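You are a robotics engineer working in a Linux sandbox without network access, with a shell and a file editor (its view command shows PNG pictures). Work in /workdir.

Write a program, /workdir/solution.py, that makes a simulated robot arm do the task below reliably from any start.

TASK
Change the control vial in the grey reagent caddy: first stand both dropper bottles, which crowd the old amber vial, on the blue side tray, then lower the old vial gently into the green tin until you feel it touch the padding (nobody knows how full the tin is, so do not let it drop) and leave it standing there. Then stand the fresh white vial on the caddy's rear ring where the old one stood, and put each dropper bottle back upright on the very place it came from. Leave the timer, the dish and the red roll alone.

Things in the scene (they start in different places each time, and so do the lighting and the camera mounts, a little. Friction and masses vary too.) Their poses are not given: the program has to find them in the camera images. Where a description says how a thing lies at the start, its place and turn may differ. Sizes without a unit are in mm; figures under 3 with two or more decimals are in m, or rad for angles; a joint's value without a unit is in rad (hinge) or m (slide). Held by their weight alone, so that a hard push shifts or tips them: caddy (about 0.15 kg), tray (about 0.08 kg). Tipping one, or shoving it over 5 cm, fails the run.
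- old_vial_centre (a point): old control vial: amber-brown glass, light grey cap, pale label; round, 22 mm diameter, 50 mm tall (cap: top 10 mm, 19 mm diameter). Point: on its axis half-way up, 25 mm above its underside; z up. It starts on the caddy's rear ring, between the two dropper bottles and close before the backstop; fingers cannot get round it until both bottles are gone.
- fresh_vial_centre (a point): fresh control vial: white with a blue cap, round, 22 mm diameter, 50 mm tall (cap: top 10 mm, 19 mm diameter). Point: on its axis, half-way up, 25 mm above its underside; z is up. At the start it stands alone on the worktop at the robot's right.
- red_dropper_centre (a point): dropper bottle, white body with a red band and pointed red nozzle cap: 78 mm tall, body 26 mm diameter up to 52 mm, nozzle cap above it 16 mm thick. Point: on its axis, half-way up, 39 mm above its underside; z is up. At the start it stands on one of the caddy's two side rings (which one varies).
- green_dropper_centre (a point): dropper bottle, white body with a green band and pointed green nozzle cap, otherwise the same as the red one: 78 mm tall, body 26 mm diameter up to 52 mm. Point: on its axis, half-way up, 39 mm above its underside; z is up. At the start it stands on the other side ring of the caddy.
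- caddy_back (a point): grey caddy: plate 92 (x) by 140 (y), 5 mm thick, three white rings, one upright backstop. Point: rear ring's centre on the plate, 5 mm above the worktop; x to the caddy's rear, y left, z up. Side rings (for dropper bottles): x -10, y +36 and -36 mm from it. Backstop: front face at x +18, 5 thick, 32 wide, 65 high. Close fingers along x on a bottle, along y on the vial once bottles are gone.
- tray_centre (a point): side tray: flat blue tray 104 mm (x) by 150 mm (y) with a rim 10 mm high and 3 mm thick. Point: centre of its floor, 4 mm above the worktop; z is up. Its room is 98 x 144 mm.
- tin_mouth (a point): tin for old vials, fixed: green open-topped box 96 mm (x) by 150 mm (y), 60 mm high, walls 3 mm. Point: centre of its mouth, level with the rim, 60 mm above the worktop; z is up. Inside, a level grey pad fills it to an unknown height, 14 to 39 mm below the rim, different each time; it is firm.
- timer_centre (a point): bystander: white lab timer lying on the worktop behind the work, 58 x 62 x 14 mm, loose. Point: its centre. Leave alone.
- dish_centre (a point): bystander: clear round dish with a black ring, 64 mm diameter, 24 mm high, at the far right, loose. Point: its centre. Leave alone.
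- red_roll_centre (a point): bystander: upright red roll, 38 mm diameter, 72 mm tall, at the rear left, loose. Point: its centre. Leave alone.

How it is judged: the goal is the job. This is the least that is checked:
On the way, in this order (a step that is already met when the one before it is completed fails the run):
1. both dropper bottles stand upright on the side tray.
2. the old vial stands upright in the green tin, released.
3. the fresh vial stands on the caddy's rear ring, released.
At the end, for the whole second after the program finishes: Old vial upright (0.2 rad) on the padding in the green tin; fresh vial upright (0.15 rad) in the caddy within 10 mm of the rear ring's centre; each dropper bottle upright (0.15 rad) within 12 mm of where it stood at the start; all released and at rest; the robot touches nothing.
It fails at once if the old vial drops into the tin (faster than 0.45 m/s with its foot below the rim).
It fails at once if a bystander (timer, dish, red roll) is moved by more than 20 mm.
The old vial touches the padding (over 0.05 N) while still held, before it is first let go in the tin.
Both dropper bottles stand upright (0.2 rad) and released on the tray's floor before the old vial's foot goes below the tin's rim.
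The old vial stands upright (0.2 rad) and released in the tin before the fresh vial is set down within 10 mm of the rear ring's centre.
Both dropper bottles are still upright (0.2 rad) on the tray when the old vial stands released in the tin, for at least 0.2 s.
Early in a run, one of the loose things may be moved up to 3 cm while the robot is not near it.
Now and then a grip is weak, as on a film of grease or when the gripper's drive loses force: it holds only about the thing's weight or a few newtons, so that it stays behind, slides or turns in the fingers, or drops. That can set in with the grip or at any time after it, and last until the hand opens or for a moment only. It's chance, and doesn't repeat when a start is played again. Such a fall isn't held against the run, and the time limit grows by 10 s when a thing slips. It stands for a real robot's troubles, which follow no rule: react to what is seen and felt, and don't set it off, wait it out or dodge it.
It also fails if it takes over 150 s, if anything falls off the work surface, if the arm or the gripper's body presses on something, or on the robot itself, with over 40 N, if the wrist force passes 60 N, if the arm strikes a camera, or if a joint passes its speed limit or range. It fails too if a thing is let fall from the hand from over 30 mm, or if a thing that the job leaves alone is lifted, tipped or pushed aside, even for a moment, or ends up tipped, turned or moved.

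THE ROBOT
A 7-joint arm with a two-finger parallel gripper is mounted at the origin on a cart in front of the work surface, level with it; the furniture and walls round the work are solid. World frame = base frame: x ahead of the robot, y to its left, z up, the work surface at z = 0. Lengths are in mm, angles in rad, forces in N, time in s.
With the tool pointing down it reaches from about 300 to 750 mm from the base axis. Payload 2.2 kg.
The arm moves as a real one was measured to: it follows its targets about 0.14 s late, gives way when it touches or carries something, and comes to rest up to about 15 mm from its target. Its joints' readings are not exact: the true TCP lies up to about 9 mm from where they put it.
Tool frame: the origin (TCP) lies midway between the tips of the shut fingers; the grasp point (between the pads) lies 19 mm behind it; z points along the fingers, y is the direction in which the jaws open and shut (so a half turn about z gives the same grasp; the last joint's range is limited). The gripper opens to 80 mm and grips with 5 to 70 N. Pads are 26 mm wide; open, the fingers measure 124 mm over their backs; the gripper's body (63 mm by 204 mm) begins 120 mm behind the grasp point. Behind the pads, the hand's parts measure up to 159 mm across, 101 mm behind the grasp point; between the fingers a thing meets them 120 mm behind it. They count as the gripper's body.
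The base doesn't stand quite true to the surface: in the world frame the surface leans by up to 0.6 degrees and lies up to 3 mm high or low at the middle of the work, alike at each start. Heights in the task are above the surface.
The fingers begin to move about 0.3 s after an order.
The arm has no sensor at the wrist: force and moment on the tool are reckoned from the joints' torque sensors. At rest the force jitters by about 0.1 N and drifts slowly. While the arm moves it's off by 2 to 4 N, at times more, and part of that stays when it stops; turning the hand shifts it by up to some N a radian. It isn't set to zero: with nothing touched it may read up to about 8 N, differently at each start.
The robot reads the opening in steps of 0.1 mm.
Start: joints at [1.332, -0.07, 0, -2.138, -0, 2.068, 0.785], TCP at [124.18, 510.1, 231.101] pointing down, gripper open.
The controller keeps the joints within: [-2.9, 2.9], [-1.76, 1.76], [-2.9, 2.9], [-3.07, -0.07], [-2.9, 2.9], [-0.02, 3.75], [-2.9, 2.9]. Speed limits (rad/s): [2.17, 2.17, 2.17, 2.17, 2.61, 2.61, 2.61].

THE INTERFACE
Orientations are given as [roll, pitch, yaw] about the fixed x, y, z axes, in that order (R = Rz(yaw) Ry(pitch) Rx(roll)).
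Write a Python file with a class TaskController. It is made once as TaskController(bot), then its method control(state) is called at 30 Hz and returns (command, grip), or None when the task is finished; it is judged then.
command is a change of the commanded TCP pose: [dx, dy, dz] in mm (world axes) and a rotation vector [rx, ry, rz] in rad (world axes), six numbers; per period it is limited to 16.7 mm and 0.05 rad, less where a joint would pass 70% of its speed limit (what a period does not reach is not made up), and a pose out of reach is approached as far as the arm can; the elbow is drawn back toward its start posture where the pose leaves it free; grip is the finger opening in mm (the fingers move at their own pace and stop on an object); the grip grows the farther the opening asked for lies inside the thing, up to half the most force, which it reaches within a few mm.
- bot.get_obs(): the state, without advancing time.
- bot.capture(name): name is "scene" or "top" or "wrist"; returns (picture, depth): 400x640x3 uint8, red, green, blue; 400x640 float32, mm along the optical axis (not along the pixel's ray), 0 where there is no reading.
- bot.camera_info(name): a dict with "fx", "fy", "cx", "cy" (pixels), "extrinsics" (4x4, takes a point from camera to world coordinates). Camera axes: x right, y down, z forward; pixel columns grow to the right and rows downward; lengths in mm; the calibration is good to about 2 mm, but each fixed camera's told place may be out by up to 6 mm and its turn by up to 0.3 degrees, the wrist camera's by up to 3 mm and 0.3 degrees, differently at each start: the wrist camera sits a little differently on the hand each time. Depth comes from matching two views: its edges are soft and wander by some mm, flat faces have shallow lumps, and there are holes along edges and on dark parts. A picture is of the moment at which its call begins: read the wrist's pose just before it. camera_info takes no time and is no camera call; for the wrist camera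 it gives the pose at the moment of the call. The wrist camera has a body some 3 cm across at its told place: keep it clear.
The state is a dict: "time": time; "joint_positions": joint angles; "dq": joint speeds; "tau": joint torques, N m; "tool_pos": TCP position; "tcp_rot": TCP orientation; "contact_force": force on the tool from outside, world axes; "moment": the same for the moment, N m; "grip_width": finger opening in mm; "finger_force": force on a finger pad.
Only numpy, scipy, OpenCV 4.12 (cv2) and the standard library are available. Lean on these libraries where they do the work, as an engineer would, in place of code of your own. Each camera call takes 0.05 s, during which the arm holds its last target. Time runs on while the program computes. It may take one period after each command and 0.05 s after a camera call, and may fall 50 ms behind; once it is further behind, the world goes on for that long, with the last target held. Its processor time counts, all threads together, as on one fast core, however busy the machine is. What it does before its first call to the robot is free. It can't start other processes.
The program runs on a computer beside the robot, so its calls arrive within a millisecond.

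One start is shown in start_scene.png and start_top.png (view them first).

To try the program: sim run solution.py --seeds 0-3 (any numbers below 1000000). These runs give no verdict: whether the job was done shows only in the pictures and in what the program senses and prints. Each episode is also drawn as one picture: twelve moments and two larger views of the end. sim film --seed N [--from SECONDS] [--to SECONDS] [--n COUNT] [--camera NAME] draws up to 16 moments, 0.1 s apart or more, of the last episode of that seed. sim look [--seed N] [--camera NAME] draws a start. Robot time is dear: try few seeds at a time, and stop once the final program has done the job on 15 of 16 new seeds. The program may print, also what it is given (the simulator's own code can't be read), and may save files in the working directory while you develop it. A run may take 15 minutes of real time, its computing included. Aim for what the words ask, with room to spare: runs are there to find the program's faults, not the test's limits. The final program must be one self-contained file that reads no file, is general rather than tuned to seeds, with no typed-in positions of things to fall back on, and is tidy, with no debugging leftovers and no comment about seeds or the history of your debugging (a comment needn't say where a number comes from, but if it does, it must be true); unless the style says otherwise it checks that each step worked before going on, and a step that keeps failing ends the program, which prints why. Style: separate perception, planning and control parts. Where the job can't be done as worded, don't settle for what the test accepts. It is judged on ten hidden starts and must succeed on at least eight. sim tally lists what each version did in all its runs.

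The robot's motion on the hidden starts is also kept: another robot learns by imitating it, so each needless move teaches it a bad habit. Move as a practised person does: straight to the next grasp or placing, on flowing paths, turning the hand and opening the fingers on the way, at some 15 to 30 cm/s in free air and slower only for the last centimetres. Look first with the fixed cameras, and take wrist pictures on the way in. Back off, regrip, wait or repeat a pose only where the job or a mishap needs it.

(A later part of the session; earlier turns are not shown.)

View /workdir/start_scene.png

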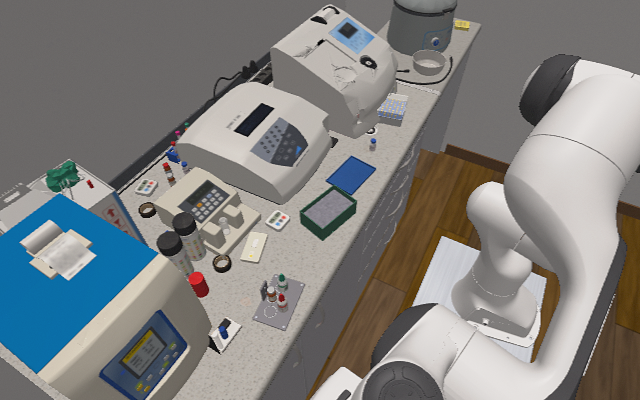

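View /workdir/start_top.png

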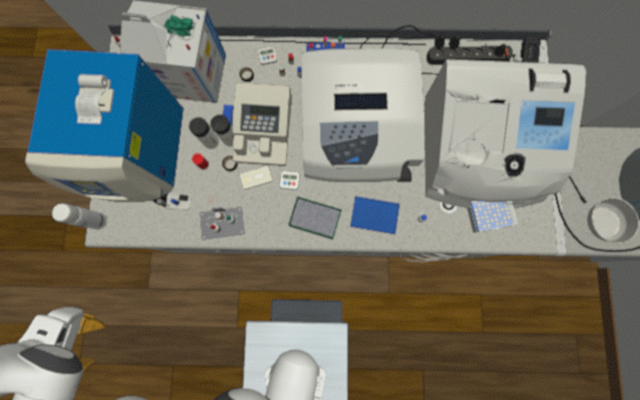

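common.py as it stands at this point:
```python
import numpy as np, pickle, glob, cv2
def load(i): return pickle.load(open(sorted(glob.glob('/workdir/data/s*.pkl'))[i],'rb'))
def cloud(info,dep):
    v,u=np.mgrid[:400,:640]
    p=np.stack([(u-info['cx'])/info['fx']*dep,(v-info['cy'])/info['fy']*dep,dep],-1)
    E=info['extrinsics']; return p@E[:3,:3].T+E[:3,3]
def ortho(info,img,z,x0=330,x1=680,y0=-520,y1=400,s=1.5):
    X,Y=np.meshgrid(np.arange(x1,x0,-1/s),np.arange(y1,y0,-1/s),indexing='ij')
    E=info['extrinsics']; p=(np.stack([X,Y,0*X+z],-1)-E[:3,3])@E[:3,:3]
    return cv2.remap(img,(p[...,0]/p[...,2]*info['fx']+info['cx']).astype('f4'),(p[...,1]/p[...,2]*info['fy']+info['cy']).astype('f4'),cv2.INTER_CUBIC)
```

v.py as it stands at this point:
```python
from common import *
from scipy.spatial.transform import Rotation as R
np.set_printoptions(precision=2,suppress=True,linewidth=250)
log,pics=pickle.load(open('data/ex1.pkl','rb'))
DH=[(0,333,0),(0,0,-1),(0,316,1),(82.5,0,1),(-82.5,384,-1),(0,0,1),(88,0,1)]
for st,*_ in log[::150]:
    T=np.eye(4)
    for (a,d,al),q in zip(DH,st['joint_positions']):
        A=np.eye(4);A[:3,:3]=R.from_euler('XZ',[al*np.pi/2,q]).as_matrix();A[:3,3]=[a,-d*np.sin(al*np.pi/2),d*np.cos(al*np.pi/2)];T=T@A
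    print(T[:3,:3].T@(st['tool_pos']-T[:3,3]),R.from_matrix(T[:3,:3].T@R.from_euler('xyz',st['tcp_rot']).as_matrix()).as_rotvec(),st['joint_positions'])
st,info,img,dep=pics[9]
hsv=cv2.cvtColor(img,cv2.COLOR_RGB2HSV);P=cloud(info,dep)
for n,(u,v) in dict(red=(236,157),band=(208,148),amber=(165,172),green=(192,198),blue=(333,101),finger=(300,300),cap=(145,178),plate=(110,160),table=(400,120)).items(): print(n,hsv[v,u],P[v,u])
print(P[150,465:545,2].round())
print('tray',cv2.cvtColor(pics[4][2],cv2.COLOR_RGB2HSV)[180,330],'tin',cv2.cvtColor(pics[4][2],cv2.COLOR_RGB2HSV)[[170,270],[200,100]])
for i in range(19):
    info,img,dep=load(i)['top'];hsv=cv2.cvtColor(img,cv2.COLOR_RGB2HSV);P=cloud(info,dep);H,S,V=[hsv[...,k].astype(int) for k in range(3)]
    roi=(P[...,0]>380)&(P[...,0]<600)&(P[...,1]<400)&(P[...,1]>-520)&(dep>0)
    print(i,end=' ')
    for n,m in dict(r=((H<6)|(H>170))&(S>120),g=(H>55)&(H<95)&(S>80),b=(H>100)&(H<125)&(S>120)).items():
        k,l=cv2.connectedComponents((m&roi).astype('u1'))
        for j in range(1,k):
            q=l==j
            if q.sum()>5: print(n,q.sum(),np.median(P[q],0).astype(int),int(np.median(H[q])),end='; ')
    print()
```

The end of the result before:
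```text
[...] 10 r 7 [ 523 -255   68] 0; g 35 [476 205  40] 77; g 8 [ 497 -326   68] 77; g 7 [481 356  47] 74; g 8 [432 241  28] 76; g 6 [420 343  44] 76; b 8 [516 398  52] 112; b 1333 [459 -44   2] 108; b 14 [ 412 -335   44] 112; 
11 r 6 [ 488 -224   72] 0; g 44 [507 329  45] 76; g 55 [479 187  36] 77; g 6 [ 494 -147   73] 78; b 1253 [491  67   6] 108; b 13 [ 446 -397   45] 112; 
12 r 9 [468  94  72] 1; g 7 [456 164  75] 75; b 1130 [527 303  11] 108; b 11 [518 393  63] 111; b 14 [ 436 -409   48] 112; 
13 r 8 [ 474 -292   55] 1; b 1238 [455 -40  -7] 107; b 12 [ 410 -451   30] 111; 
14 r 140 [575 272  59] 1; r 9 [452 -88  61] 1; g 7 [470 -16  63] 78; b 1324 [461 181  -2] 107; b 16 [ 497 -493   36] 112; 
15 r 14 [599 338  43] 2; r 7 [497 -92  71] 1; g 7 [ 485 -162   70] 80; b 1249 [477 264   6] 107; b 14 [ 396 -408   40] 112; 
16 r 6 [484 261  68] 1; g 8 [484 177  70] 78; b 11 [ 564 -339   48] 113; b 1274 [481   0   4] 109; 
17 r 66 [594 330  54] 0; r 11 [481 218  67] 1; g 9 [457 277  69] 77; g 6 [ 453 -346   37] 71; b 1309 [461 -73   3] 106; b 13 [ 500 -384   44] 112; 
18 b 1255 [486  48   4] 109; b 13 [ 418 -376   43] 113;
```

```bash
cd /workdir; cat > solution.py <<'E'
"""Change the control vial in the reagent caddy.

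Parts: models of the things, perception (pictures to poses), planning (grasps, placings and
clear paths), control (smooth reference and servo), and the job that ties them together.
Lengths are in mm.  A hand pose is [x, y, z, yaw, pitch]; pitch turns about the jaws' axis.
"""
from collections import deque, namedtuple
from dataclasses import dataclass, replace
from itertools import product

import cv2
import numpy as np
from scipy import ndimage
from scipy.optimize import least_squares
from scipy.spatial import cKDTree
from scipy.spatial.transform import Rotation

cv2.setNumThreads(1)
UP = np.array([0.0, 0.0, 1.0])


class Failure(Exception):
    """The job cannot go on."""


# ======================================================================================
# Models
# ======================================================================================

def turn(yaw):
    c, s = np.cos(yaw), np.sin(yaw)
    return np.array([[c, -s, 0], [s, c, 0], [0, 0, 1]])


def hand_rotation(pose):
    c, s = np.cos(pose[4]), np.sin(pose[4])
    return turn(pose[3]) @ np.array([[c, 0, -s], [0, -1, 0], [-s, 0, -c]])


def unit(v):
    return v / np.linalg.norm(v)


def gap(a, b):
    """Distance between two points, seen from above."""
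    return float(np.hypot(a[0] - b[0], a[1] - b[1]))


def box_distance(offsets):
    """Signed distance to a box, from the excess over its half size along each axis."""
    outside = np.sqrt(sum(np.maximum(o, 0) ** 2 for o in offsets))
    return outside + np.minimum(np.maximum.reduce(offsets), 0)


class Shape:
    """A bottle or vial: a solid of revolution with coloured bands."""
    PAD, CELLS = 30, 2          # reach of the distance tables, and their cells per mm

    def __init__(self, name, colour, profile, bands, grip_height):
        self.name, self.colour, self.bands, self.grip_height = name, colour, bands, grip_height
        self.profile = np.array(profile, float)         # (height, radius), from the foot up
        self.height, self.radius = self.profile.max(0)
        outline = np.vstack([[0, 0], self.profile, [self.height, 0]])
        edges = [(np.linspace(a, b, int(2 * gap(a, b)) + 1), unit(b - a))
                 for a, b in zip(outline, outline[1:])]
        rim = np.vstack([points for points, _ in edges])
        normal = np.vstack([np.tile([-d[1], d[0]], (len(points), 1)) for points, d in edges])
        banded = np.any([(rim[:, 0] >= a) & (rim[:, 0] <= b) for a, b in bands], axis=0)
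        step = 1 / self.CELLS
        cells = np.stack(np.mgrid[-self.PAD:self.height + self.PAD:step,
                                  0:self.radius + self.PAD:step], -1)
        self._tables = np.stack([cKDTree(rim[part]).query(cells)[0] for part in (~banded, banded)])
        samples = [(s, r * np.cos(a), r * np.sin(a), ns, nr * np.cos(a), nr * np.sin(a), band)
                   for (s, r), (ns, nr), band in zip(rim[2::5], normal[2::5], banded[2::5])
                   for a in np.linspace(0, 2 * np.pi, int(2.5 * r) + 1, endpoint=False)]
        samples = np.array(samples)
        self.skin, self.normals, self.banded = samples[:, :3], samples[:, 3:6], samples[:, 6] > 0

    def misfit(self, along, across, coloured):
        """Distance of points from the part of the surface that has their colour."""
        index = [np.broadcast_to(coloured, along.shape), (along + self.PAD) * self.CELLS,
                 across * self.CELLS]
        return ndimage.map_coordinates(self._tables, index, order=1, mode="nearest")


BOTTLE = [(0, 13), (45, 13), (52, 8), (63, 8), (78, 2.5)]
VIAL = [(0, 11), (38, 11), (40, 9.5), (50, 9.5)]
RED = Shape("red bottle", "red", BOTTLE, [(31, 37), (52, 78)], 20)
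GREEN = Shape("green bottle", "green", BOTTLE, [(31, 37), (52, 78)], 20)
OLD = Shape("old vial", "amber", VIAL, [(0, 6), (29, 40)], 17)
FRESH = Shape("fresh vial", "blue", VIAL, [(40, 50)], 17)

CADDY_SIZE, CADDY_FLOOR, RING_ON_PLATE = (92, 140), 5, np.array([16.0, 0, 0])
BACKSTOP_X, BACKSTOP_SIZE = 20.5, (5, 32, 65)
TRAY_SIZE, TRAY_FLOOR, TRAY_RIM = (104, 150), 4, 10
TIN_SIZE, TIN_RIM, PAD_RANGE = (96, 150), 60, (21, 46)
WALL = 3
FINGER_HALF_WIDTH, FULL_OPENING = 13, 80


def finger_thickness(behind_tip):
    return np.minimum(3 + 0.44 * behind_tip, 39)


@dataclass
class Body:
    """Where a bottle or vial is: the centre of its underside and its axis."""
    shape: Shape
    foot: np.ndarray
    axis: np.ndarray

    @property
    def upright(self):
        return self.axis[2] > np.cos(0.2)

    @property
    def centre(self):
        return self.foot + self.axis * self.shape.height / 2

    def cylindrical(self, points):
        offset = points - self.foot
        along = offset @ self.axis
        return along, np.sqrt(np.maximum((offset ** 2).sum(-1) - along ** 2, 0))

    def distance(self, points):
        along, across = self.cylindrical(points)
        half = self.shape.height / 2
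        radius = np.interp(along, *self.shape.profile.T)
        return box_distance([abs(along - half) - half, across - radius])

    def skin(self):
        """Points all over the surface, and their normals."""
        frame = Rotation.align_vectors([self.axis], [[1, 0, 0]])[0].as_matrix()
        return self.foot + self.shape.skin @ frame.T, self.shape.normals @ frame.T

    def moved(self, rotation, shift):
        return Body(self.shape, rotation @ self.foot + shift, rotation @ self.axis)

    def seen_from(self, rotation, origin):
        return self.moved(rotation.T, -rotation.T @ origin)


@dataclass
class Site:
    """The caddy, tray or tin: its centre on the worktop, turn, size and floor height."""
    origin: np.ndarray
    yaw: float
    size: tuple
    floor: float

    def local(self, points):
        return (points - self.origin) @ turn(self.yaw)

    def on_floor(self, place):
        return self.origin + turn(self.yaw) @ [place[0], place[1], self.floor]

    def outline_distance(self, points):
        p = self.local(points)
        return box_distance([abs(p[..., k]) - self.size[k] / 2 for k in (0, 1)])

    def wall_distance(self, points, rim):
        return box_distance([abs(self.outline_distance(points) + WALL / 2) - WALL / 2,
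                             points[..., 2] - self.origin[2] - rim])


class Scene:
    """What is believed about the things on the bench."""

    def __init__(self, caddy, tray, tin, bodies):
        self.caddy, self.tray, self.tin, self.bodies = caddy, tray, tin, bodies

    @property
    def sites(self):
        return self.caddy, self.tray, self.tin

    def worktop(self, point):
        return min(self.sites, key=lambda site: gap(site.origin, point)).origin[2]

    def floor(self, point):
        """Height of whatever a thing would stand on here."""
        for site in self.sites:
            if site.outline_distance(point) < 0:
                return site.origin[2] + site.floor
        return self.worktop(point)

    def distance(self, points, ignore=None):
        """Distance to the walls, the backstop and the bottles and vials."""
        p = self.caddy.local(points) - RING_ON_PLATE
        backstop = box_distance([abs(p[..., 0] - BACKSTOP_X) - BACKSTOP_SIZE[0] / 2,
                                 abs(p[..., 1]) - BACKSTOP_SIZE[1] / 2,
                                 p[..., 2] - CADDY_FLOOR - BACKSTOP_SIZE[2]])
        return np.minimum.reduce(
            [backstop, self.tray.wall_distance(points, TRAY_RIM), self.tin.wall_distance(points, TIN_RIM)]
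            + [body.distance(points) for shape, body in self.bodies.items() if shape is not ignore])


# ======================================================================================
# Perception
# ======================================================================================

HUES = {"red": (172, 185), "amber": (6, 15), "finger": (16, 28), "green": (60, 92), "blue": (100, 122)}
Patch = namedtuple("Patch", "points hsv")


def has_colour(hsv, colour, saturation=110):
    low, high = HUES[colour]
    hue = (hsv[..., 0].astype(np.int16) - low) % 180
    return (hue <= high - low) & (hsv[..., 1] >= saturation) & (hsv[..., 2] >= 25)


class View:
    """One colour and depth picture, with the pose from which it was taken."""

    def __init__(self, info, picture, depth, correction=(0, 0, 0)):
        self.focal = np.array([info["fx"], info["fy"]])
        self.principal = np.array([info["cx"], info["cy"]])
        self.rotation = np.array(info["extrinsics"])[:3, :3]
        self.position = np.array(info["extrinsics"])[:3, 3] + correction
        self.hsv = cv2.cvtColor(picture, cv2.COLOR_RGB2HSV)
        self.depth = depth
        self.usable = depth > 0

    def project(self, points):
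        p = (points - self.position) @ self.rotation
        depth = np.maximum(p[..., 2], 1)
        return p[..., :2] / depth[..., None] * self.focal + self.principal, depth

    def unproject(self, rows, columns):
        depth = self.depth[rows, columns]
        rays = (np.stack([columns, rows], -1) - self.principal) / self.focal
        return np.column_stack([rays * depth[:, None], depth]) @ self.rotation.T + self.position

    def pixels(self, centre=None, reach=0, stride=1):
        """Usable pixels that show the cube round a point, or all of them."""
        low, high = np.array([0, 0]), np.array(self.depth.shape[::-1])
        if centre is not None:
            corners = self.project(centre + np.array(list(product((-1, 1), repeat=3))) * reach)[0]
            low, high = (np.clip(c, low, high).astype(int) for c in (corners.min(0), corners.max(0)))
        rows, columns = np.nonzero(self.usable[low[1]:high[1]:stride, low[0]:high[0]:stride])
        return rows * stride + low[1], columns * stride + low[0]

    def patch(self, centre=None, reach=0, stride=1):
        rows, columns = self.pixels(centre, reach, stride)
        return Patch(self.unproject(rows, columns), self.hsv[rows, columns])

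    def blobs(self, mask):
        """Points of each connected region of a mask."""
        labels = cv2.connectedComponents((mask & self.usable).astype(np.uint8))[1]
        regions = ndimage.value_indices(labels, ignore_value=0).values()
        return [self.unproject(*region) for region in regions if len(region[0]) >= 3]


class WristView(View):
    """A view from the hand, in which the fingers are masked out."""

    def __init__(self, info, picture, depth, state, mount_error):
        self.hand = Rotation.from_euler("xyz", state["tcp_rot"]).as_matrix()
        self.tcp, self.opening = np.array(state["tool_pos"]), state["grip_width"]
        super().__init__(info, picture, depth, -self.hand @ mount_error)
        fingers = np.zeros(depth.shape, np.uint8)
        for side in (-1, 1):
            corners = np.array([(x, side * (self.opening / 2 + y), -back)
                                for back in (0, 82, 125) for y in (0, finger_thickness(back))
                                for x in (-FINGER_HALF_WIDTH, FINGER_HALF_WIDTH)])
            outline = self.project(corners @ self.hand.T + self.tcp)[0]
            cv2.fillConvexPoly(fingers, cv2.convexHull(outline.round().astype(np.int32)), 1)
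        self.usable &= cv2.dilate(fingers, np.ones((9, 9), np.uint8)) == 0

    def in_hand_frame(self, points):
        return (points - self.tcp) @ self.hand

    def finger_region(self):
        """Hand-frame points and colours of everything near the fingers."""
        rows, columns = np.nonzero((self.depth[::2, ::2] > 0) & (self.depth[::2, ::2] < 260))
        rows, columns = 2 * rows, 2 * columns
        return Patch(self.in_hand_frame(self.unproject(rows, columns)), self.hsv[rows, columns])


def measure_mount_error(view):
    """How far from their true place the wrist camera sees the open fingers' faces."""
    points, hsv = view.finger_region()
    x, y, z = points[has_colour(hsv, "finger")].T
    half, tip = view.opening / 2, (z > -60) & (z < -15)
    front = tip & (abs(y) > half + 4) & (x > 6)
    inner = [y[tip & (abs(x) < 7) & (abs(y - side * half) < 6)] for side in (-1, 1)]
    if min(front.sum(), *map(len, inner)) < 20:
        return np.zeros(3)
    return np.array([np.percentile(x[front], 70) - FINGER_HALF_WIDTH,
                     np.mean([np.median(face) for face in inner]), 0])


def level(heights, spread):
    """The lowest height that many points share."""
    counts, edges = np.histogram(heights, np.arange(-25, 26))
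    counts = ndimage.gaussian_filter1d(counts.astype(float), spread / 2)
    peaks = (counts == ndimage.maximum_filter1d(counts, 3)) & (counts >= 0.35 * counts.max())
    return float(np.mean(heights[abs(heights - edges[np.argmax(peaks)] - 0.5) < spread]))


def worktop_plane(points, centre, spread):
    """Height of the worktop at a point, and of all points above the worktop."""
    design = np.column_stack([np.ones(len(points)), points[:, :2] - centre[:2]])
    near = abs(points[:, 2]) < 25
    if near.sum() < 200:
        return None, None
    plane = np.array([level(points[near, 2], spread), 0, 0])
    for _ in range(4):
        close = np.flatnonzero(abs(points[:, 2] - design @ plane) < spread)[::3]
        plane = np.linalg.lstsq(design[close], points[close, 2], rcond=None)[0]
    return plane[0], points[:, 2] - design @ plane


def fit_rectangle(points, votes, size, centre, yaws, reach):
    """Centre, turn and score of the rectangle that holds the most votes."""
    half = int(max(size) / 2 + reach + 20)
    cells = (points[:, :2] - centre[:2]).round().astype(int) + half
    inside = ((cells >= 0) & (cells <= 2 * half)).all(1)
    grid = np.zeros((2 * half + 1,) * 2, np.float32)
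    np.add.at(grid, tuple(cells[inside].T), votes[inside])
    window = slice(half - reach, half + reach + 1)
    shifts = np.stack(np.mgrid[-reach:reach + 1, -reach:reach + 1], -1)
    pull = 3 * np.linalg.norm(shifts, axis=-1)
    box = (size[1] + 1, size[0] + 1)

    def match(yaw):
        rotation = cv2.getRotationMatrix2D((half, half), -np.degrees(yaw), 1)
        score = cv2.boxFilter(cv2.warpAffine(grid, rotation, grid.shape), -1, box, normalize=False)
        score = score[window, window] - pull
        weights = np.maximum(score - score.max() + 40, 0)
        shift = np.tensordot(weights, shifts) / weights.sum()
        return score.max(), yaw, centre[:2] + turn(yaw)[:2, :2] @ shift

    coarse = max(map(match, yaws))[1]
    fine = coarse + np.linspace(-0.04, 0.04, 7)
    scores = np.array([match(yaw)[0] for yaw in fine])
    weights = np.maximum(scores - scores.max() + 40, 0)
    score, yaw, place = match(float(weights @ fine / weights.sum()))
    return place, yaw, score


def survey(view, base_gap):
    """Rough poses of all things from a fixed camera, and the points of the rest of the room."""
    points, hsv = view.patch()
    free = base_gap(points) > 220
    points, hsv = points[free], hsv[free]
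    reachable = np.hypot(*points[:, :2].T) < 700
    ground, heights = worktop_plane(points[reachable], np.zeros(2), 7)
    if ground is None:
        raise Failure("no worktop in view")
    room = points.copy()
    work, hsv = points[reachable], hsv[reachable]
    room[reachable, 2] = heights
    bare = (abs(heights) < 10) & (hsv[:, 1] < 70)
    yaws = np.arange(-0.6, 0.61, 0.06)

    def locate(name, members, size, floor):
        if members.sum() < 60:
            raise Failure(f"the {name} is not in view")
        centre = np.median(work[members], axis=0)
        place, yaw, _ = fit_rectangle(work, 1.0 * members - bare, size, centre, yaws, 60)
        return Site(np.append(place, 0), yaw, size, floor)

    def marks(colour, low, high):
        mask = has_colour(view.hsv, colour, 75)
        found = []
        for blob in view.blobs(mask):
            centre = np.median(blob, axis=0)
            index = np.argmin(abs(work[:, :2] - centre[:2]).sum(1))
            height = np.percentile(blob[:, 2], 80) - (work[index, 2] - heights[index])
            if (len(blob) < 45 and low < height < high and gap(work[index], centre) < 10
                    and np.ptp(blob[:, :2], axis=0).max() < 45 and tin.outline_distance(centre) > 7):
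                found.append((len(blob), np.append(centre[:2], 0)))
        return found

    tray = locate("tray", has_colour(hsv, "blue") & (abs(heights - 5) < 12), TRAY_SIZE, TRAY_FLOOR)
    raised = (heights > 14) & (heights < TIN_RIM + 10)
    green = has_colour(hsv, "green", 75) & raised
    if not green.any():
        raise Failure("the tin is not in view")
    crowd = cKDTree(work[green, :2]).query_ball_point(work[green, :2], 150, return_length=True)
    rim = work[green][crowd > 0.6 * crowd.max()]
    around = cKDTree(rim[:, :2]).query(work[:, :2], distance_upper_bound=50)[0] < 50
    tin = locate("tin", raised & around, TIN_SIZE, np.mean(PAD_RANGE))

    pairs = [(m + n, red, green) for (m, red), (n, green) in product(marks("red", 35, 95), marks("green", 35, 95))
             if 35 < gap(red, green) < 135]
    caps = [cap for cap in marks("blue", 22, 65) if cap[1][1] < 0 and tray.outline_distance(cap[1]) > 5]
    if not pairs or not caps:
        raise Failure("the dropper bottles or the fresh vial are not in view")
    _, red, green = max(pairs, key=lambda pair: pair[0])
    fresh = min(caps, key=lambda cap: gap(cap[1], (0, 0)))[1]
    caddy = Site((red + green) / 2 - [6, 0, 0], 0.0, CADDY_SIZE, CADDY_FLOOR)
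    bodies = {RED: Body(RED, red + UP * CADDY_FLOOR, UP), GREEN: Body(GREEN, green + UP * CADDY_FLOOR, UP),
              OLD: Body(OLD, caddy.on_floor(RING_ON_PLATE), UP), FRESH: Body(FRESH, fresh, UP)}
    known = ((caddy.outline_distance(room) < 25) | (tin.outline_distance(room) < 15)
             | (np.hypot(*(room - fresh)[:, :2].T) < 30)) & (room[:, 2] < 100)
    return Scene(caddy, tray, tin, bodies), room[~known & (room[:, 2] > 28)]


def refine_site(view, scene, site, spread):
    """The site's pose from a wrist view, searched within `spread` rad of the believed turn."""
    points, hsv = view.patch(site.origin + UP * 15, np.array([125, 140, 20]))
    plain = hsv[:, 1] < 90
    outside = np.all([s.outline_distance(points) > 0 for s in scene.sites], axis=0)
    ground = worktop_plane(points[outside & plain], site.origin, 2)[0]
    if ground is None:
        return None
    heights = points[:, 2] - ground
    blue = has_colour(hsv, "blue")
    if site is scene.caddy:
        members = (abs(heights - CADDY_FLOOR) < 2) & ~blue
        others = (heights < 2) | blue & (heights < 12)
    elif site is scene.tray:
        members, others = blue & (heights < 13), ~blue & (heights < 8)
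    else:
        members = (heights > 15) & (heights < TIN_RIM + 4) & (site.outline_distance(points) < 22)
        others = heights < 8
    yaws = site.yaw + np.arange(-spread, spread + 0.01, 0.06)
    place, yaw, score = fit_rectangle(points, 1.0 * members - others, site.size, site.origin, yaws, 48)
    if score < 0.2 * np.prod(site.size):
        return None
    found = Site(np.append(place, ground), yaw, site.size, site.floor)
    if site is scene.tin:
        pad = heights[(found.outline_distance(points) < -12) & (abs(heights - np.mean(PAD_RANGE)) < 18)]
        if len(pad) > 300:
            found.floor = float(np.median(pad))
    return found


def agreement(view, body):
    """Share of the body's surface in view that the picture bears out; None if it is hidden."""
    points, normals = body.skin()
    sight = view.position - points
    facing = (normals * sight).sum(1) / np.linalg.norm(sight, axis=1) > 0.4
    pixels, depth = view.project(points[facing])
    columns, rows = np.clip(pixels.round().astype(int), 0, np.array(view.depth.shape[::-1]) - 1).T
    error = view.depth[rows, columns] - depth
    shown = view.usable[rows, columns] & (error > -9) & (abs(pixels - np.c_[columns, rows]).max(1) < 1)
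    if shown.mean() < 0.35:
        return None
    coloured, banded = has_colour(view.hsv[rows, columns], body.shape.colour), body.shape.banded[facing]
    good = (error < 5) & (coloured == banded)
    share = good[shown].mean()
    if (shown & banded).sum() > 8:
        share = min(share, 2 * good[shown & banded].mean())
    return float(share)


def fit_body(guesses, points, coloured, shifts, tilts):
    """Take the guess that explains the most points and adjust it along the given freedoms."""
    keep = slice(None, None, len(points) // 500 + 1)
    points, coloured = points[keep], coloured[keep]
    shape = guesses[0].shape
    along, across = np.array([guess.cylindrical(points) for guess in guesses]).transpose(1, 0, 2)
    support = (np.maximum(1 - shape.misfit(along, across, coloured) / 5, 0) * (1 + coloured)).sum(1)
    start = guesses[np.argmax(support)]
    near = start.distance(points) < 8
    if near.sum() < 25:
        return None
    points, coloured = points[near], coloured[near]
    shifts, tilts = np.reshape(shifts, (-1, 3)), np.reshape(tilts, (-1, 3))

    def adjusted(x):
        axis = Rotation.from_rotvec(x[len(shifts):] @ tilts / 25).apply(start.axis)
        return Body(shape, start.centre + x[:len(shifts)] @ shifts - axis * shape.height / 2, axis)

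    fit = least_squares(lambda x: shape.misfit(*adjusted(x - 10).cylindrical(points), coloured),
                        np.full(len(shifts) + len(tilts), 10.0), loss="cauchy", f_scale=1.5,
                        diff_step=0.02, ftol=1e-3, max_nfev=12)
    return adjusted(fit.x - 10)


def colour_spots(view, shape, near, reach):
    """Centres of the spots of the shape's colour round a point, nearest first."""
    mask = np.zeros_like(view.usable)
    rows, columns = view.pixels(near, np.array([reach, reach, 40]))
    mask[rows, columns] = has_colour(view.hsv[rows, columns], shape.colour)
    mask[rows, columns] &= abs(view.unproject(rows, columns)[:, 2] - near[2]) < 90
    return mask


def find_standing(view, scene, body, reach):
    """The body standing within `reach` of where it is believed to be, or None."""
    shape = body.shape
    points, hsv = view.patch(body.centre, np.array([reach + 15, reach + 15, shape.height / 2]))
    heights = points[:, 2] - body.foot[2]
    keep = ((heights > shape.height / 3) & (heights < shape.height + 12)
            & (np.hypot(*(points - body.foot)[:, :2].T) < reach + 15))
    points, coloured = points[keep], has_colour(hsv[keep], shape.colour)
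    if coloured.sum() < 8:
        return None
    cells = np.unique((points[coloured, :2] / 6).round(), axis=0)
    spread = np.array(list(product((-1, 0, 1), repeat=2))) if shape is OLD else np.zeros((1, 2))
    cells = np.unique((cells[:, None] + spread).reshape(-1, 2), axis=0)
    guesses = [Body(shape, np.append(6 * cell, body.foot[2]), UP) for cell in cells]
    found = fit_body(guesses, points, coloured, np.eye(3), [])
    if found is None or abs(found.foot[2] - body.foot[2]) > 12:
        return None
    return found if (agreement(view, found) or 0) > 0.55 else None


def find_anywhere(view, scene, shape, near, reach):
    """The thing standing, lying or leaning within `reach` of a point, or None."""
    rows, columns = view.pixels(near, np.array([reach, reach, 40]))
    points = view.unproject(rows, columns)
    heights = points[:, 2] - scene.worktop(near)
    clear = (heights > 10) & (heights < 130) & (scene.distance(points, shape) > 3.5)
    coloured = has_colour(view.hsv[rows, columns], shape.colour)
    mask = np.zeros_like(view.usable)
    mask[rows, columns] = clear & coloured
    spots = [np.median(blob, axis=0) for blob in view.blobs(mask) if 15 < len(blob) < 1200]
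    best, best_share = None, 0.6
    for spot in sorted(spots, key=lambda spot: gap(spot, near))[:6]:
        floor = scene.floor(spot)
        close = clear & (np.linalg.norm(points - spot, axis=1) < shape.height) & (points[:, 2] > floor + 6)
        standing = [Body(shape, np.append(spot[:2] + shift, floor), UP)
                    for shift in product(range(-10, 11, 5), repeat=2)]
        lying = [Body(shape, np.append(spot[:2], height) - axis * np.mean(band), axis)
                 for axis in (turn(a)[:, 0] for a in np.arange(0, 2 * np.pi, np.pi / 12))
                 for band in shape.bands for height in (floor + shape.radius, spot[2] - 7)]
        for guesses, tilts in ((standing, []), (lying, np.eye(3))):
            found = fit_body(guesses, points[close], coloured[close], np.eye(3), tilts) if close.any() else None
            share = found and agreement(view, found)
            if share and share > best_share:
                best, best_share = found, share
    return best


def find_in_hand(view, held):
    """Pose of the held thing in the hand's frame, or None if it does not show."""
    shape = held.shape
    points, hsv = view.finger_region()
    keep = ((abs(points[:, 1]) < shape.radius - 2) & ~has_colour(hsv, "finger")
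            & (np.linalg.norm(points - [0, 0, -10], axis=1) < 70))
    if keep.sum() < 40:
        return None
    points, coloured = points[keep], has_colour(hsv[keep], shape.colour)
    pivot = np.array([0, 0, -12.0])
    guesses = []
    for tilt, slide in product(np.arange(-6, 7) * 0.25, range(-6, 31, 6)):
        rotation = Rotation.from_rotvec([0, tilt, 0]).as_matrix()
        guesses.append(held.moved(rotation, pivot - rotation @ pivot + [0, 0, slide]))
    found = fit_body(guesses, points, coloured, [[1, 0, 0], [0, 0, 1]], [0, 1, 0])
    if found is None or (shape.misfit(*found.cylindrical(points), coloured) < 3).sum() < 35:
        return None
    return found


def find_clutter(view, scene, centre, target):
    """Points of unknown things round a place; low ones may be taller than they show."""
    points, _ = view.patch(centre, np.array([80, 80, 30]), stride=3)
    ground, heights = worktop_plane(points, centre, 2)
    if ground is None:
        return np.empty((0, 3))
    keep = (heights > 6) & (heights < 100) & (np.hypot(*(points - centre)[:, :2].T) < 80)
    keep &= np.all([site.outline_distance(points) > 10 for site in scene.sites], axis=0)
    points = points[keep]
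    points = points[(scene.distance(points) > 12) & (target.distance(points) > 12)]
    return np.vstack([points, np.column_stack([points[:, :2], np.maximum(points[:, 2], ground + 24)])])


# ======================================================================================
# Planning
# ======================================================================================

LINKS = [(0, 333, 0), (0, 0, -1), (0, 316, 1), (82.5, 0, 1), (-82.5, 384, -1), (0, 0, 1), (88, 0, 1)]
TOOL_LENGTH = 312.3
JOINT_LOW = np.array([-2.9, -1.76, -2.9, -3.07, -2.9, -0.02, -2.9])
JOINT_HIGH = np.array([2.9, 1.76, 2.9, -0.07, 2.9, 3.75, 2.9])
JOINT_SPEED = np.array([2.17] * 4 + [2.61] * 3)


def kinematics(joints):
    """TCP position, TCP rotation and Jacobian (in m and rad)."""
    rotation, position, axes, origins = np.eye(3), np.zeros(3), [], []
    for (a, d, twist), angle in zip(LINKS, joints):
        position = position + a * rotation[:, 0]
        if twist:
            rotation = rotation @ [[1, 0, 0], [0, 0, -twist], [0, twist, 0]]
        position = position + d * rotation[:, 2]
        rotation = rotation @ turn(angle)
        axes.append(rotation[:, 2])
        origins.append(position)
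    position = position + TOOL_LENGTH * rotation[:, 2]
    jacobian = np.vstack([np.cross(axes, (position - origins) / 1000).T, np.transpose(axes)])
    return position, rotation @ turn(-np.pi / 4), jacobian


def joint_margin(joints, posture, start, goal):
    """Least room to a joint's limit on a straight move; negative if the goal is out of reach."""
    margin = np.inf
    for share in np.r_[np.linspace(0.1, 1, 10), 1, 1]:
        pose = start + share * (goal - start)
        position, rotation, jacobian = kinematics(joints)
        error = np.r_[(pose[:3] - position) / 1000,
                      Rotation.from_matrix(hand_rotation(pose) @ rotation.T).as_rotvec()]
        inverse = np.linalg.pinv(jacobian, rcond=0.01)
        joints = joints + inverse @ error + 0.2 * (np.eye(7) - inverse @ jacobian) @ (posture - joints)
        margin = min(margin, (joints - JOINT_LOW).min(), (JOINT_HIGH - joints).min())
    return margin if np.linalg.norm(error) < 0.01 else -1.0


class Stroke:
    """A smooth change of the hand pose.  Strokes add up, so overlapping ones round the corners."""
    SPEED, ACCELERATION, TURN_SPEED, TURN_ACCELERATION = 280, 1100, 1.1, 4.0

    def __init__(self, start, change, speed=SPEED, ramp=None):
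        self.start, self.change = start, np.array(change, float)
        length, angle = np.linalg.norm(self.change[:3]), np.linalg.norm(self.change[3:])
        cruise = max(length / speed, angle / self.TURN_SPEED)
        effort = np.pi / 2 * max(length / self.ACCELERATION, angle / self.TURN_ACCELERATION)
        self.span = max(cruise, np.sqrt(effort), 0.17)
        self.ramp = ramp or min(max(effort / self.span, 0.17), self.span)
        self.end = start + self.span + self.ramp

    def _run_up(self, t):
        t = np.maximum(t, 0)
        return np.where(t < self.ramp, t / 2 - self.ramp / (2 * np.pi) * np.sin(np.pi * t / self.ramp),
                        t - self.ramp / 2)

    def at(self, times):
        t = np.asarray(times) - self.start
        return np.multiply.outer((self._run_up(t) - self._run_up(t - self.span)) / self.span, self.change)


def upward(height):
    return np.array([0, 0, height, 0, 0], float)


def finger_points(opening):
    return np.array([(x, side * (opening / 2 + y), -back)
                     for side in (-1, 1) for back in (0, 10, 20, 30, 42, 56, 75)
                     for x in np.linspace(-FINGER_HALF_WIDTH, FINGER_HALF_WIDTH, 5)
                     for y in (0, finger_thickness(back))])


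BULK = np.array([*product((-16, 16), (-80, -40, 40, 80), (-120,)),                       # finger mounts
                 *product((-32, 0, 32), np.linspace(-102, 102, 9), (-139, -200)),        # gripper body
                 *product((55, 92), (-38, 0), (-168, -205)),                             # camera
                 *((62 * np.cos(a), 62 * np.sin(a), z)                                   # wrist
                   for a in np.arange(8) * np.pi / 4 for z in (-240, -310, -380))], float)


class Room:
    """Distances to the furniture and instruments, taken as solid down to the worktop."""
    CELL, LOW, SIZE = 10, np.array([100, -750, 0]), (80, 150, 52)

    def __init__(self, points):
        cells = ((points - self.LOW) / self.CELL).round().astype(int)
        cells = cells[((cells >= 0) & (cells < self.SIZE))[:, :2].all(1)]
        tops = np.full(self.SIZE[:2], -1)
        np.maximum.at(tops, (cells[:, 0], cells[:, 1]), cells[:, 2])
        tops = np.minimum(tops, ndimage.rank_filter(tops, -3, size=3))
        free = np.arange(self.SIZE[2]) > tops[..., None]
        self.field = self.CELL * (ndimage.distance_transform_edt(free) - ~free)

    def distance(self, points):
        index = np.moveaxis((points - self.LOW) / self.CELL, -1, 0)
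        return ndimage.map_coordinates(self.field, index, order=1, mode="nearest")


class Planner:
    """Chooses grasps, placings and paths by the room they leave."""
    NEAR_MARGIN, ROOM_MARGIN, JAW_PLAY = 7, 30, 16

    def __init__(self, scene, room, posture):
        self.scene, self.room, self.posture = scene, room, posture
        self.clutter = np.empty((0, 3))

    def clearances(self, poses, opening, ignore=None, held=None):
        """For each pose, the room left to the things of the job and to everything else."""
        poses = np.asarray(poses)
        near = finger_points(opening)
        if held is not None:
            near = np.vstack([near, held.skin()[0][::11]])
        rotations = np.array([hand_rotation(pose) for pose in poses])
        points = np.vstack([near, BULK]) @ rotations.transpose(0, 2, 1) + poses[:, None, :3]
        low = points[..., 2] < 150
        things = np.full(low.shape, 60.0)
        things[low] = self.scene.distance(points[low], ignore)
        if len(self.clutter):
            clutter = cKDTree(self.clutter).query(points[low], distance_upper_bound=20)[0]
            things[low] = np.minimum(things[low], clutter - 2)
        room = np.minimum(self.room.distance(points).min(1), points[:, len(near):, 2].min(1))
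        return things.min(1), room

    def cheapest(self, poses, extra, opening, start, joints, shape, held=None):
        """Index of the reachable pose with the best blend of room and economy, and its room."""
        poses = np.asarray(poses)
        things, room = self.clearances(poses, opening, shape, held)
        cost = (extra + 1.5 * abs(poses[:, 3] - start[3])
                + 8 * np.maximum(1 - things / self.NEAR_MARGIN, 0) ** 2 - 0.05 * np.minimum(things, 12)
                + 12 * np.maximum(1 - room / self.ROOM_MARGIN, 0) ** 2)
        last_joint = np.pi / 4 + np.arctan2(poses[:, 1], poses[:, 0]) - poses[:, 3]
        cost[abs(last_joint) > 2.7] += 100
        for index in np.argsort(cost)[:25]:
            if not poses[index, 4] or joint_margin(joints, self.posture, start, poses[index]) > 0.08:
                return index, min(things[index], room[index])
        return None, -np.inf

    def grasp(self, body, start, joints, likely_yaw=None):
        """Hand pose for picking a thing up."""
        shape = body.shape
        opening = 2 * shape.radius + self.JAW_PLAY
        poses, extra = [], []
        if body.upright:
            centre = start[3] if likely_yaw is None else likely_yaw
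            for step, shift in product(np.arange(-12, 13) * np.pi / 24, (0, -4, 4)):
                yaw = centre + step
                poses.append([*(body.foot + UP * shape.grip_height + shift * turn(yaw)[:, 0]), yaw, 0])
                extra.append(0.3 * abs(shift) + (0 if likely_yaw is None else 2.5 * abs(step)))
        else:
            heading, rise = np.arctan2(body.axis[1], body.axis[0]), np.arcsin(body.axis[2])
            for half_turns, lean, along in product(range(-2, 3), (0.8, 0.6, 0.4, 0, -0.4), (0, -7, 7)):
                point = body.foot + body.axis * (shape.grip_height + 4 + along)
                lean = max(lean - abs(rise), min(lean, 0))
                lowest = self.scene.floor(point) + FINGER_HALF_WIDTH * abs(np.sin(lean)) + 3
                point[2] = max(point[2] - 7, lowest)
                poses.append([*point, heading + half_turns * np.pi, lean * (-1) ** half_turns])
                extra.append(3 * abs(lean + abs(rise) - 0.8) + 8 * (lean + abs(rise) < 0.3) + 0.15 * abs(along))
        index, room = self.cheapest(poses, np.array(extra), opening, start, joints, shape)
        if room < -3:
            raise Failure(f"no room for the fingers round the {shape.name}")
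        return np.array(poses[index], float)

    def placing(self, held, spots, start, joints, likely_yaw=None, lying=False):
        """Hand pose that sets the held thing down on one of the spots, the spot and the room left."""
        shape = held.shape
        tilt = np.arctan2(held.axis[0], -held.axis[2])
        pitch = np.sign(tilt) * np.pi / 2 - tilt if lying else -tilt * (abs(tilt) > 0.07)
        if abs(pitch) > 1.25:
            return None, None, -np.inf
        centre = start[3] if likely_yaw is None else likely_yaw
        if lying:
            yaws = np.array([-0.5, 0.5]) * np.pi
        elif abs(pitch) > 0.3:
            yaws = centre + np.arange(-9, 10) * np.pi / 9
        else:
            yaws = centre + np.arange(-12, 13, 1 if len(spots) == 1 else 3) * np.pi / 24
        poses, extra, which = [], [], []
        for (index, (spot, cost)), yaw in product(enumerate(spots), yaws):
            pose = np.array([0, 0, 0, yaw, pitch])
            anchor = held.centre if lying else held.foot
            pose[:3] = spot + UP * shape.radius * lying - hand_rotation(pose) @ anchor
            poses.append(pose)
            extra.append(cost + (0 if likely_yaw is None else 2.5 * abs(yaw - centre)))
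            which.append(index)
        opening = 2 * shape.radius + self.JAW_PLAY - 4
        index, room = self.cheapest(poses, np.array(extra), opening, start, joints, shape)
        return (None, None, room) if index is None else (poses[index], which[index], room)

    def free_spots(self, near, body):
        """Bare places on the worktop, each with a cost, for standing a thing up again."""
        line = np.array([site.origin for site in self.scene.sites])
        grid = np.array([(x, y, 0) for x in line[:, 0].mean() + np.arange(-40, 61, 20)
                         for y in np.arange(line[:, 1].min() - 150, line[:, 1].max() + 100, 20)])
        room = np.minimum.reduce([site.outline_distance(grid) for site in self.scene.sites]
                                 + [self.room.distance(grid), self.scene.distance(grid + UP * 20, body.shape)])
        cost = 0.2 * np.maximum(50 - room, 0) + 0.005 * np.hypot(*(grid - near)[:, :2].T)
        best = [i for i in np.argsort(cost)[:8] if room[i] > body.shape.radius + 8]
        return [(grid[i] + UP * self.scene.worktop(grid[i]), cost[i]) for i in best]

    def route(self, now, reference, start, goal, opening, held):
        """Strokes to the goal: as early and as straight as the room allows."""
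        outward = unit(np.array([*(start[:2] + goal[:2]), 0, 0, 0]))
        ends = self.clearances([reference(now), start, goal], opening, held and held.shape, held)
        wanted = np.minimum([12, self.ROOM_MARGIN], np.min(ends, axis=1) - 1)
        best, best_slack = None, -np.inf
        for bow, rise, delay in [(0, 0, 0), (0, 0, 0.12), (0, 0, 0.25), (40, 0, 0.12), (0, 40, 0.25),
                                 (90, 0, 0.25), (50, 80, 0.4)]:
            main = Stroke(now + delay, goal - start)
            strokes = [main]
            if bow or rise:
                detour = upward(rise) - bow * outward
                strokes += [Stroke(now + (0 if rise else delay), detour), Stroke(0, -detour)]
                strokes[2] = Stroke(max(main.end - strokes[2].end, strokes[1].end - 0.2), -detour)
            times = np.linspace(now, max(stroke.end for stroke in strokes), 24)
            path = reference(times) + sum(stroke.at(times) for stroke in strokes)
            slack = (np.min(self.clearances(path, opening, held and held.shape, held), axis=1) - wanted).min()
            if slack > best_slack:
                best, best_slack = strokes, slack
            if slack >= 0:
                break
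        return best


# ======================================================================================
# Control
# ======================================================================================

class Arm:
    """Follows a sum of strokes, making up for the arm's lag and friction."""
    PERIOD, CAPTURE_TIME = 1 / 30, 0.05
    LAG, INERTIA = 0.14, 0.015
    GAIN, DAMPING, INTEGRAL = np.r_[[1.5] * 3, [0.3] * 3], np.r_[[0.1] * 3, [0] * 3], np.r_[[7] * 3, [2] * 3]
    MAX_STEP, MAX_TURN, MAX_BIAS = 16.0, 0.048, np.r_[[25] * 3, [0.1] * 3]

    def __init__(self, state):
        self.state = state
        self.base = np.r_[state["tool_pos"], state["tcp_rot"][2], 0]
        self.strokes = []
        self.target, self.target_rotation = self.base[:3].copy(), self.rotation
        self.bias, self.error, self.last_time = np.zeros(6), np.zeros(6), state["time"]
        self.opening = FULL_OPENING
        self.pressing = False           # on contact the servo must not push harder
        self.hold = 0.0                 # extra time for which the next command will stand
        self.forces = deque(maxlen=15)

    @property
    def time(self):
        return self.state["time"]

    @property
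    def position(self):
        return np.array(self.state["tool_pos"])

    @property
    def rotation(self):
        return Rotation.from_euler("xyz", self.state["tcp_rot"]).as_matrix()

    @property
    def goal(self):
        return self.base + sum(stroke.change for stroke in self.strokes)

    @property
    def time_left(self):
        return max((stroke.end for stroke in self.strokes), default=self.time) - self.time

    def reference(self, times):
        return self.base + sum((stroke.at(times) for stroke in self.strokes), np.zeros(np.shape(times) + (5,)))

    def move(self, change, delay=0.0, **style):
        self.strokes.append(Stroke(self.time + delay, change, **style))
        return self.strokes[-1]

    def brake(self):
        """Drop all strokes and come smoothly to rest."""
        before, now = self.reference(self.time + np.array([-0.01, 0]))
        speed = (now - before) / 0.01
        stop = Stroke(0, speed * 0.3)
        stop.span = stop.ramp = 0.3
        stop.start, stop.end = self.time - 0.3, self.time + 0.3
        self.base, self.strokes = now - stop.at(self.time), [stop]

    def stop_on_contact(self):
        self.base, self.strokes = self.goal, []
        self.base[2] = self.position[2] - 0.5
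        self.pressing = True

    def command(self):
        """The next change of the commanded pose."""
        for stroke in [s for s in self.strokes if s.end < self.time - 0.1]:
            self.base = self.base + stroke.change
            self.strokes.remove(stroke)
        ahead = self.time + (self.PERIOD + self.hold) / 2
        now, before, middle, after = self.reference(np.array([self.time, ahead - 0.05, ahead, ahead + 0.05]))
        wanted = middle + self.LAG * (after - before) / 0.1
        wanted[:3] += self.INERTIA * (after - 2 * middle + before)[:3] / 0.05 ** 2
        error = np.r_[now[:3] - self.position, Rotation.from_matrix(hand_rotation(now) @ self.rotation.T).as_rotvec()]
        elapsed = max(self.time - self.last_time, self.PERIOD)
        if not self.pressing:
            self.bias = np.clip(self.bias + self.INTEGRAL * error * elapsed, -self.MAX_BIAS, self.MAX_BIAS)
        push = self.bias + self.GAIN * error + self.DAMPING * (error - self.error) / elapsed
        self.error, self.last_time, self.hold = error, self.time, 0.0
        self.forces.append(self.state["contact_force"][2])

        rotation = Rotation.from_rotvec(push[3:]).as_matrix() @ hand_rotation(wanted)
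        step = np.r_[wanted[:3] + push[:3] - self.target,
                     Rotation.from_matrix(rotation @ self.target_rotation.T).as_rotvec()]
        jacobian = kinematics(self.state["joint_positions"])[2]
        speeds = np.linalg.pinv(jacobian) @ np.r_[step[:3] / 1000, step[3:]] / self.PERIOD
        step /= max(1, np.linalg.norm(step[:3]) / self.MAX_STEP, np.linalg.norm(step[3:]) / self.MAX_TURN,
                    np.max(abs(speeds) / JOINT_SPEED) / 0.65)
        self.target += step[:3]
        self.target_rotation = Rotation.from_rotvec(step[3:]).as_matrix() @ self.target_rotation
        return step

    def push_back(self):
        """Upward force on the hand, over what it was a moment ago."""
        return self.state["contact_force"][2] - np.median(list(self.forces)[:10])
E
cat > t1.py <<'E'
from common import *
import solution as S, time
np.set_printoptions(precision=1,suppress=True,linewidth=250)
o=[]
for i in range(19):
    d=load(i); tcp=d['st']['tool_pos']
    def bg(p):
        u=np.clip(p[:,:2]@tcp[:2]/(tcp[:2]@tcp[:2]),0,1); return np.linalg.norm(p[:,:2]-u[:,None]*tcp[:2],axis=1)
    print(i,S.measure_mount_error(S.WristView(*d['wrist'],d['st'],np.zeros(3))))
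    for c in ('top','scene'):
        t=time.process_time();v=S.View(*d[c])
        try: sc,room=S.survey(v,bg)
        except S.Failure as e: print('  ',c,e); continue
        t1=time.process_time();r=S.Room(room)
        print('  ',c,'%.2f %.2f'%(t1-t,time.process_time()-t1),[(s.origin[:2],round(s.yaw,2)) for s in sc.sites[1:]],[b.foot[:2] for b in sc.bodies.values()])
log,pics=pickle.load(open('data/ex1.pkl','rb'))
E
python3 t1.py | sed 's/array//g'
```

```text
0 [-2.7  0.2  0. ]
   top 0.61 0.22 [(([ 512.8, -161.8]), -0.18), (([493.7, 277. ]), -0.3)] [([472. , 136.3]), ([461.8,  74.5]), ([476.9, 105.4]), ([ 453.8, -435.3])]
   scene the dropper bottles or the fresh vial are not in view
1 [-2.1  0.7  0. ]
   top 0.55 0.21 [(([484.7,  83.3]), -0.3), (([494.9, 284.9]), 0.12)] [([ 481.1, -170. ]), ([ 452.8, -240.6]), ([ 477. , -205.3]), ([ 534.9, -328.1])]
   scene 0.56 0.24 [(([474.9,  81.4]), -0.3), (([483.9, 282.2]), 0.12)] [([ 468.1, -161.3]), ([ 446. , -242.1]), ([ 467.1, -201.7]), ([ 529.8, -335.7])]
2 [-0.5 -0.1  0. ]
   top 0.58 0.21 [(([473. ,  40.9]), 0.0), (([ 507.1, -164.5]), -0.18)] [([470.9, 214.2]), ([493.1, 279.6]), ([492. , 246.9]), ([ 427.8, -467.3])]
   scene the dropper bottles or the fresh vial are not in view
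3 [-1.7 -2.2  0. ]
   top 0.69 0.19 [(([447.1,  17.3]), 0.0), (([ 510.5, -224.8]), -0.07)] [([430.5, 329.3]), ([460.8, 261.9]), ([455.7, 295.6]), ([ 462.6, -430.7])]
   scene 0.56 0.22 [(([454.5,  11.2]), 0.02), (([ 517.1, -227.9]), -0.05)] [([428.4, 338.1]), ([466.2, 259.3]), ([457.3, 298.7]), ([ 467.7, -432.9])]
4 [1.6 0.5 0. ]
   top 0.62 0.21 [(([467.6, 292.7]), -0.17), (([463.2, 103.5]), -0.3)] [([429.3, -94.7]), ([457.7, -36.1]), ([453.5, -65.4]), ([ 537.3, -250.4])]
   scene 0.60 0.21 [(([466.2, 288.4]), -0.14), (([462.5, 100.3]), -0.27)] [([430.9, -93.4]), ([458.4, -33.7]), ([454.7, -63.6]), ([ 542.4, -248.4])]
5 [-1.   0.9  0. ]
   top 0.55 0.17 [(([522.1, 313.1]), 0.24), (([478.2, 110.9]), -0.06)] [([494.7, -63.2]), ([ 491.4, -126.7]), ([503., -95.]), ([ 520.4, -369.9])]
   scene the dropper bottles or the fresh vial are not in view
6 [ 0.1 -0.2  0. ]
   top 0.56 0.21 [(([ 469.8, -184.7]), -0.01), (([482.2, 229.9]), -0.18)] [([444.5, -27.6]), ([477.5,  39.7]), ([471.,   6.]), ([ 462.7, -343.8])]
   scene the dropper bottles or the fresh vial are not in view
7 [ 0.1 -0.2  0. ]
   top 0.55 0.19 [(([ 469.8, -184.7]), -0.01), (([482.2, 229.9]), -0.18)] [([444.5, -27.6]), ([477.5,  39.7]), ([471.,   6.]), ([ 462.7, -343.8])]
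   scene the dropper bottles or the fresh vial are not in view
8 [-1.   0.9  0. ]
   top 0.54 0.17 [(([522.1, 313.1]), 0.24), (([478.2, 110.9]), -0.06)] [([494.7, -63.2]), ([ 491.4, -126.7]), ([503., -95.]), ([ 520.4, -369.9])]
   scene the dropper bottles or the fresh vial are not in view
9 [1.6 0.5 0. ]
   top 0.53 0.16 [(([467.6, 292.7]), -0.17), (([463.2, 103.5]), -0.3)] [([429.3, -94.7]), ([457.7, -36.1]), ([453.5, -65.4]), ([ 537.3, -250.4])]
   scene 0.57 0.19 [(([466.2, 288.4]), -0.14), (([462.5, 100.3]), -0.27)] [([430.9, -93.4]), ([458.4, -33.7]), ([454.7, -63.6]), ([ 542.4, -248.4])]
10 [-0.6 -1.   0. ]
   top 0.60 0.21 [(([459.8, -45.3]), -0.12), (([471.6, 281.9]), 0.19)] [([ 524.2, -255.5]), ([ 497.3, -326.7]), ([ 520.8, -291.1]), ([ 412.9, -337.5])]
   scene 0.59 0.24 [(([456.7, -44.6]), -0.12), (([470., 283.]), 0.21)] [([ 519.8, -254.4]), ([ 494.2, -321.6]), ([ 517., -288.]), ([ 407.6, -336. ])]
11 [-0.6  1.2  0. ]
   top 0.59 0.18 [(([491.9,  67.8]), 0.01), (([499.1, 258.8]), -0.24)] [([ 488.7, -224.2]), ([ 496.1, -147.4]), ([ 502.4, -185.8]), ([ 446.6, -398.9])]
   scene 0.54 0.19 [(([484.4,  69.9]), 0.02), (([486.3, 263.1]), -0.25)] [([ 477. , -209.6]), ([ 489.1, -143.4]), ([ 493.1, -176.5]), ([ 442.7, -401.3])]
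12 [-1.5 -1.3  0. ]
   top 0.61 0.24 [(([528.2, 311.6]), -0.12), (([ 452.3, -117.8]), -0.23)] [([469.3,  94.6]), ([456.7, 163.2]), ([473. , 128.9]), ([ 437.1, -409.9])]
   scene the dropper bottles or the fresh vial are not in view
13 [-2.3 -2.2  0. ]
   top 0.52 0.23 [(([455.8, -39.9]), -0.12), (([462.8, 248.1]), 0.22)] [([ 474.4, -292.1]), ([ 500.7, -223.7]), ([ 497.5, -257.9]), ([ 410.9, -451.2])]
   scene the dropper bottles or the fresh vial are not in view
14 [-3.   0.8  0. ]
   top 0.55 0.24 [(([462.2, 182. ]), 0.0), (([ 461.4, -255.5]), -0.18)] [([451.4, -88. ]), ([471.2, -16. ]), ([471.3, -52. ]), ([ 498.1, -494.2])]
   scene 0.57 0.19 [(([464.1, 180.8]), 0.01), (([ 466.8, -242.6]), -0.23)] [([449.6, -76. ]), ([475.9, -15.9]), ([472.8, -45.9]), ([ 501.7, -492.5])]
15 [ 0.1 -0.4  0. ]
   top 0.55 0.18 [(([478.4, 264.8]), 0.24), (([475.5,  57. ]), 0.18)] [([497.6, -92.6]), ([ 485.7, -162.9]), ([ 501.7, -127.7]), ([ 396.8, -408.9])]
   scene the dropper bottles or the fresh vial are not in view
16 [-0.5  1.3  0. ]
   top 0.53 0.18 [(([482.7,  -0.8]), -0.06), (([ 469.3, -268.6]), -0.24)] [([484.5, 259.7]), ([484.4, 178.1]), ([494.5, 218.9]), ([ 564.7, -340.9])]
   scene 0.55 0.18 [(([471.6,  -4.6]), -0.06), (([ 460., -270.]), -0.2)] [([471.1, 259. ]), ([473.2, 177.6]), ([482.1, 218.3]), ([ 555. , -347.4])]
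17 [-1.9  0.5  0. ]
   top 0.57 0.18 [(([462.7, -72.4]), -0.24), (([ 484.3, -270. ]), 0.12)] [([481.5, 219.1]), ([458.9, 277.6]), ([480.2, 248.4]), ([ 500.2, -384.1])]
   scene the dropper bottles or the fresh vial are not in view
18 [-0.1 -2.9  0. ]
   top 0.53 0.22 [(([488.2,  48.6]), -0.18), (([471.8, 244.9]), 0.0)] [([ 481.1, -172.5]), ([ 489.5, -243.4]), ([ 495.3, -207.9]), ([ 418.2, -376.4])]
   scene 0.55 0.18 [(([483.2,  44.8]), -0.18), (([468.6, 243.4]), -0.02)] [([ 475.5, -177.3]), ([ 485.6, -248. ]), ([ 490.5, -212.7]), ([ 410.9, -377.7])]
```

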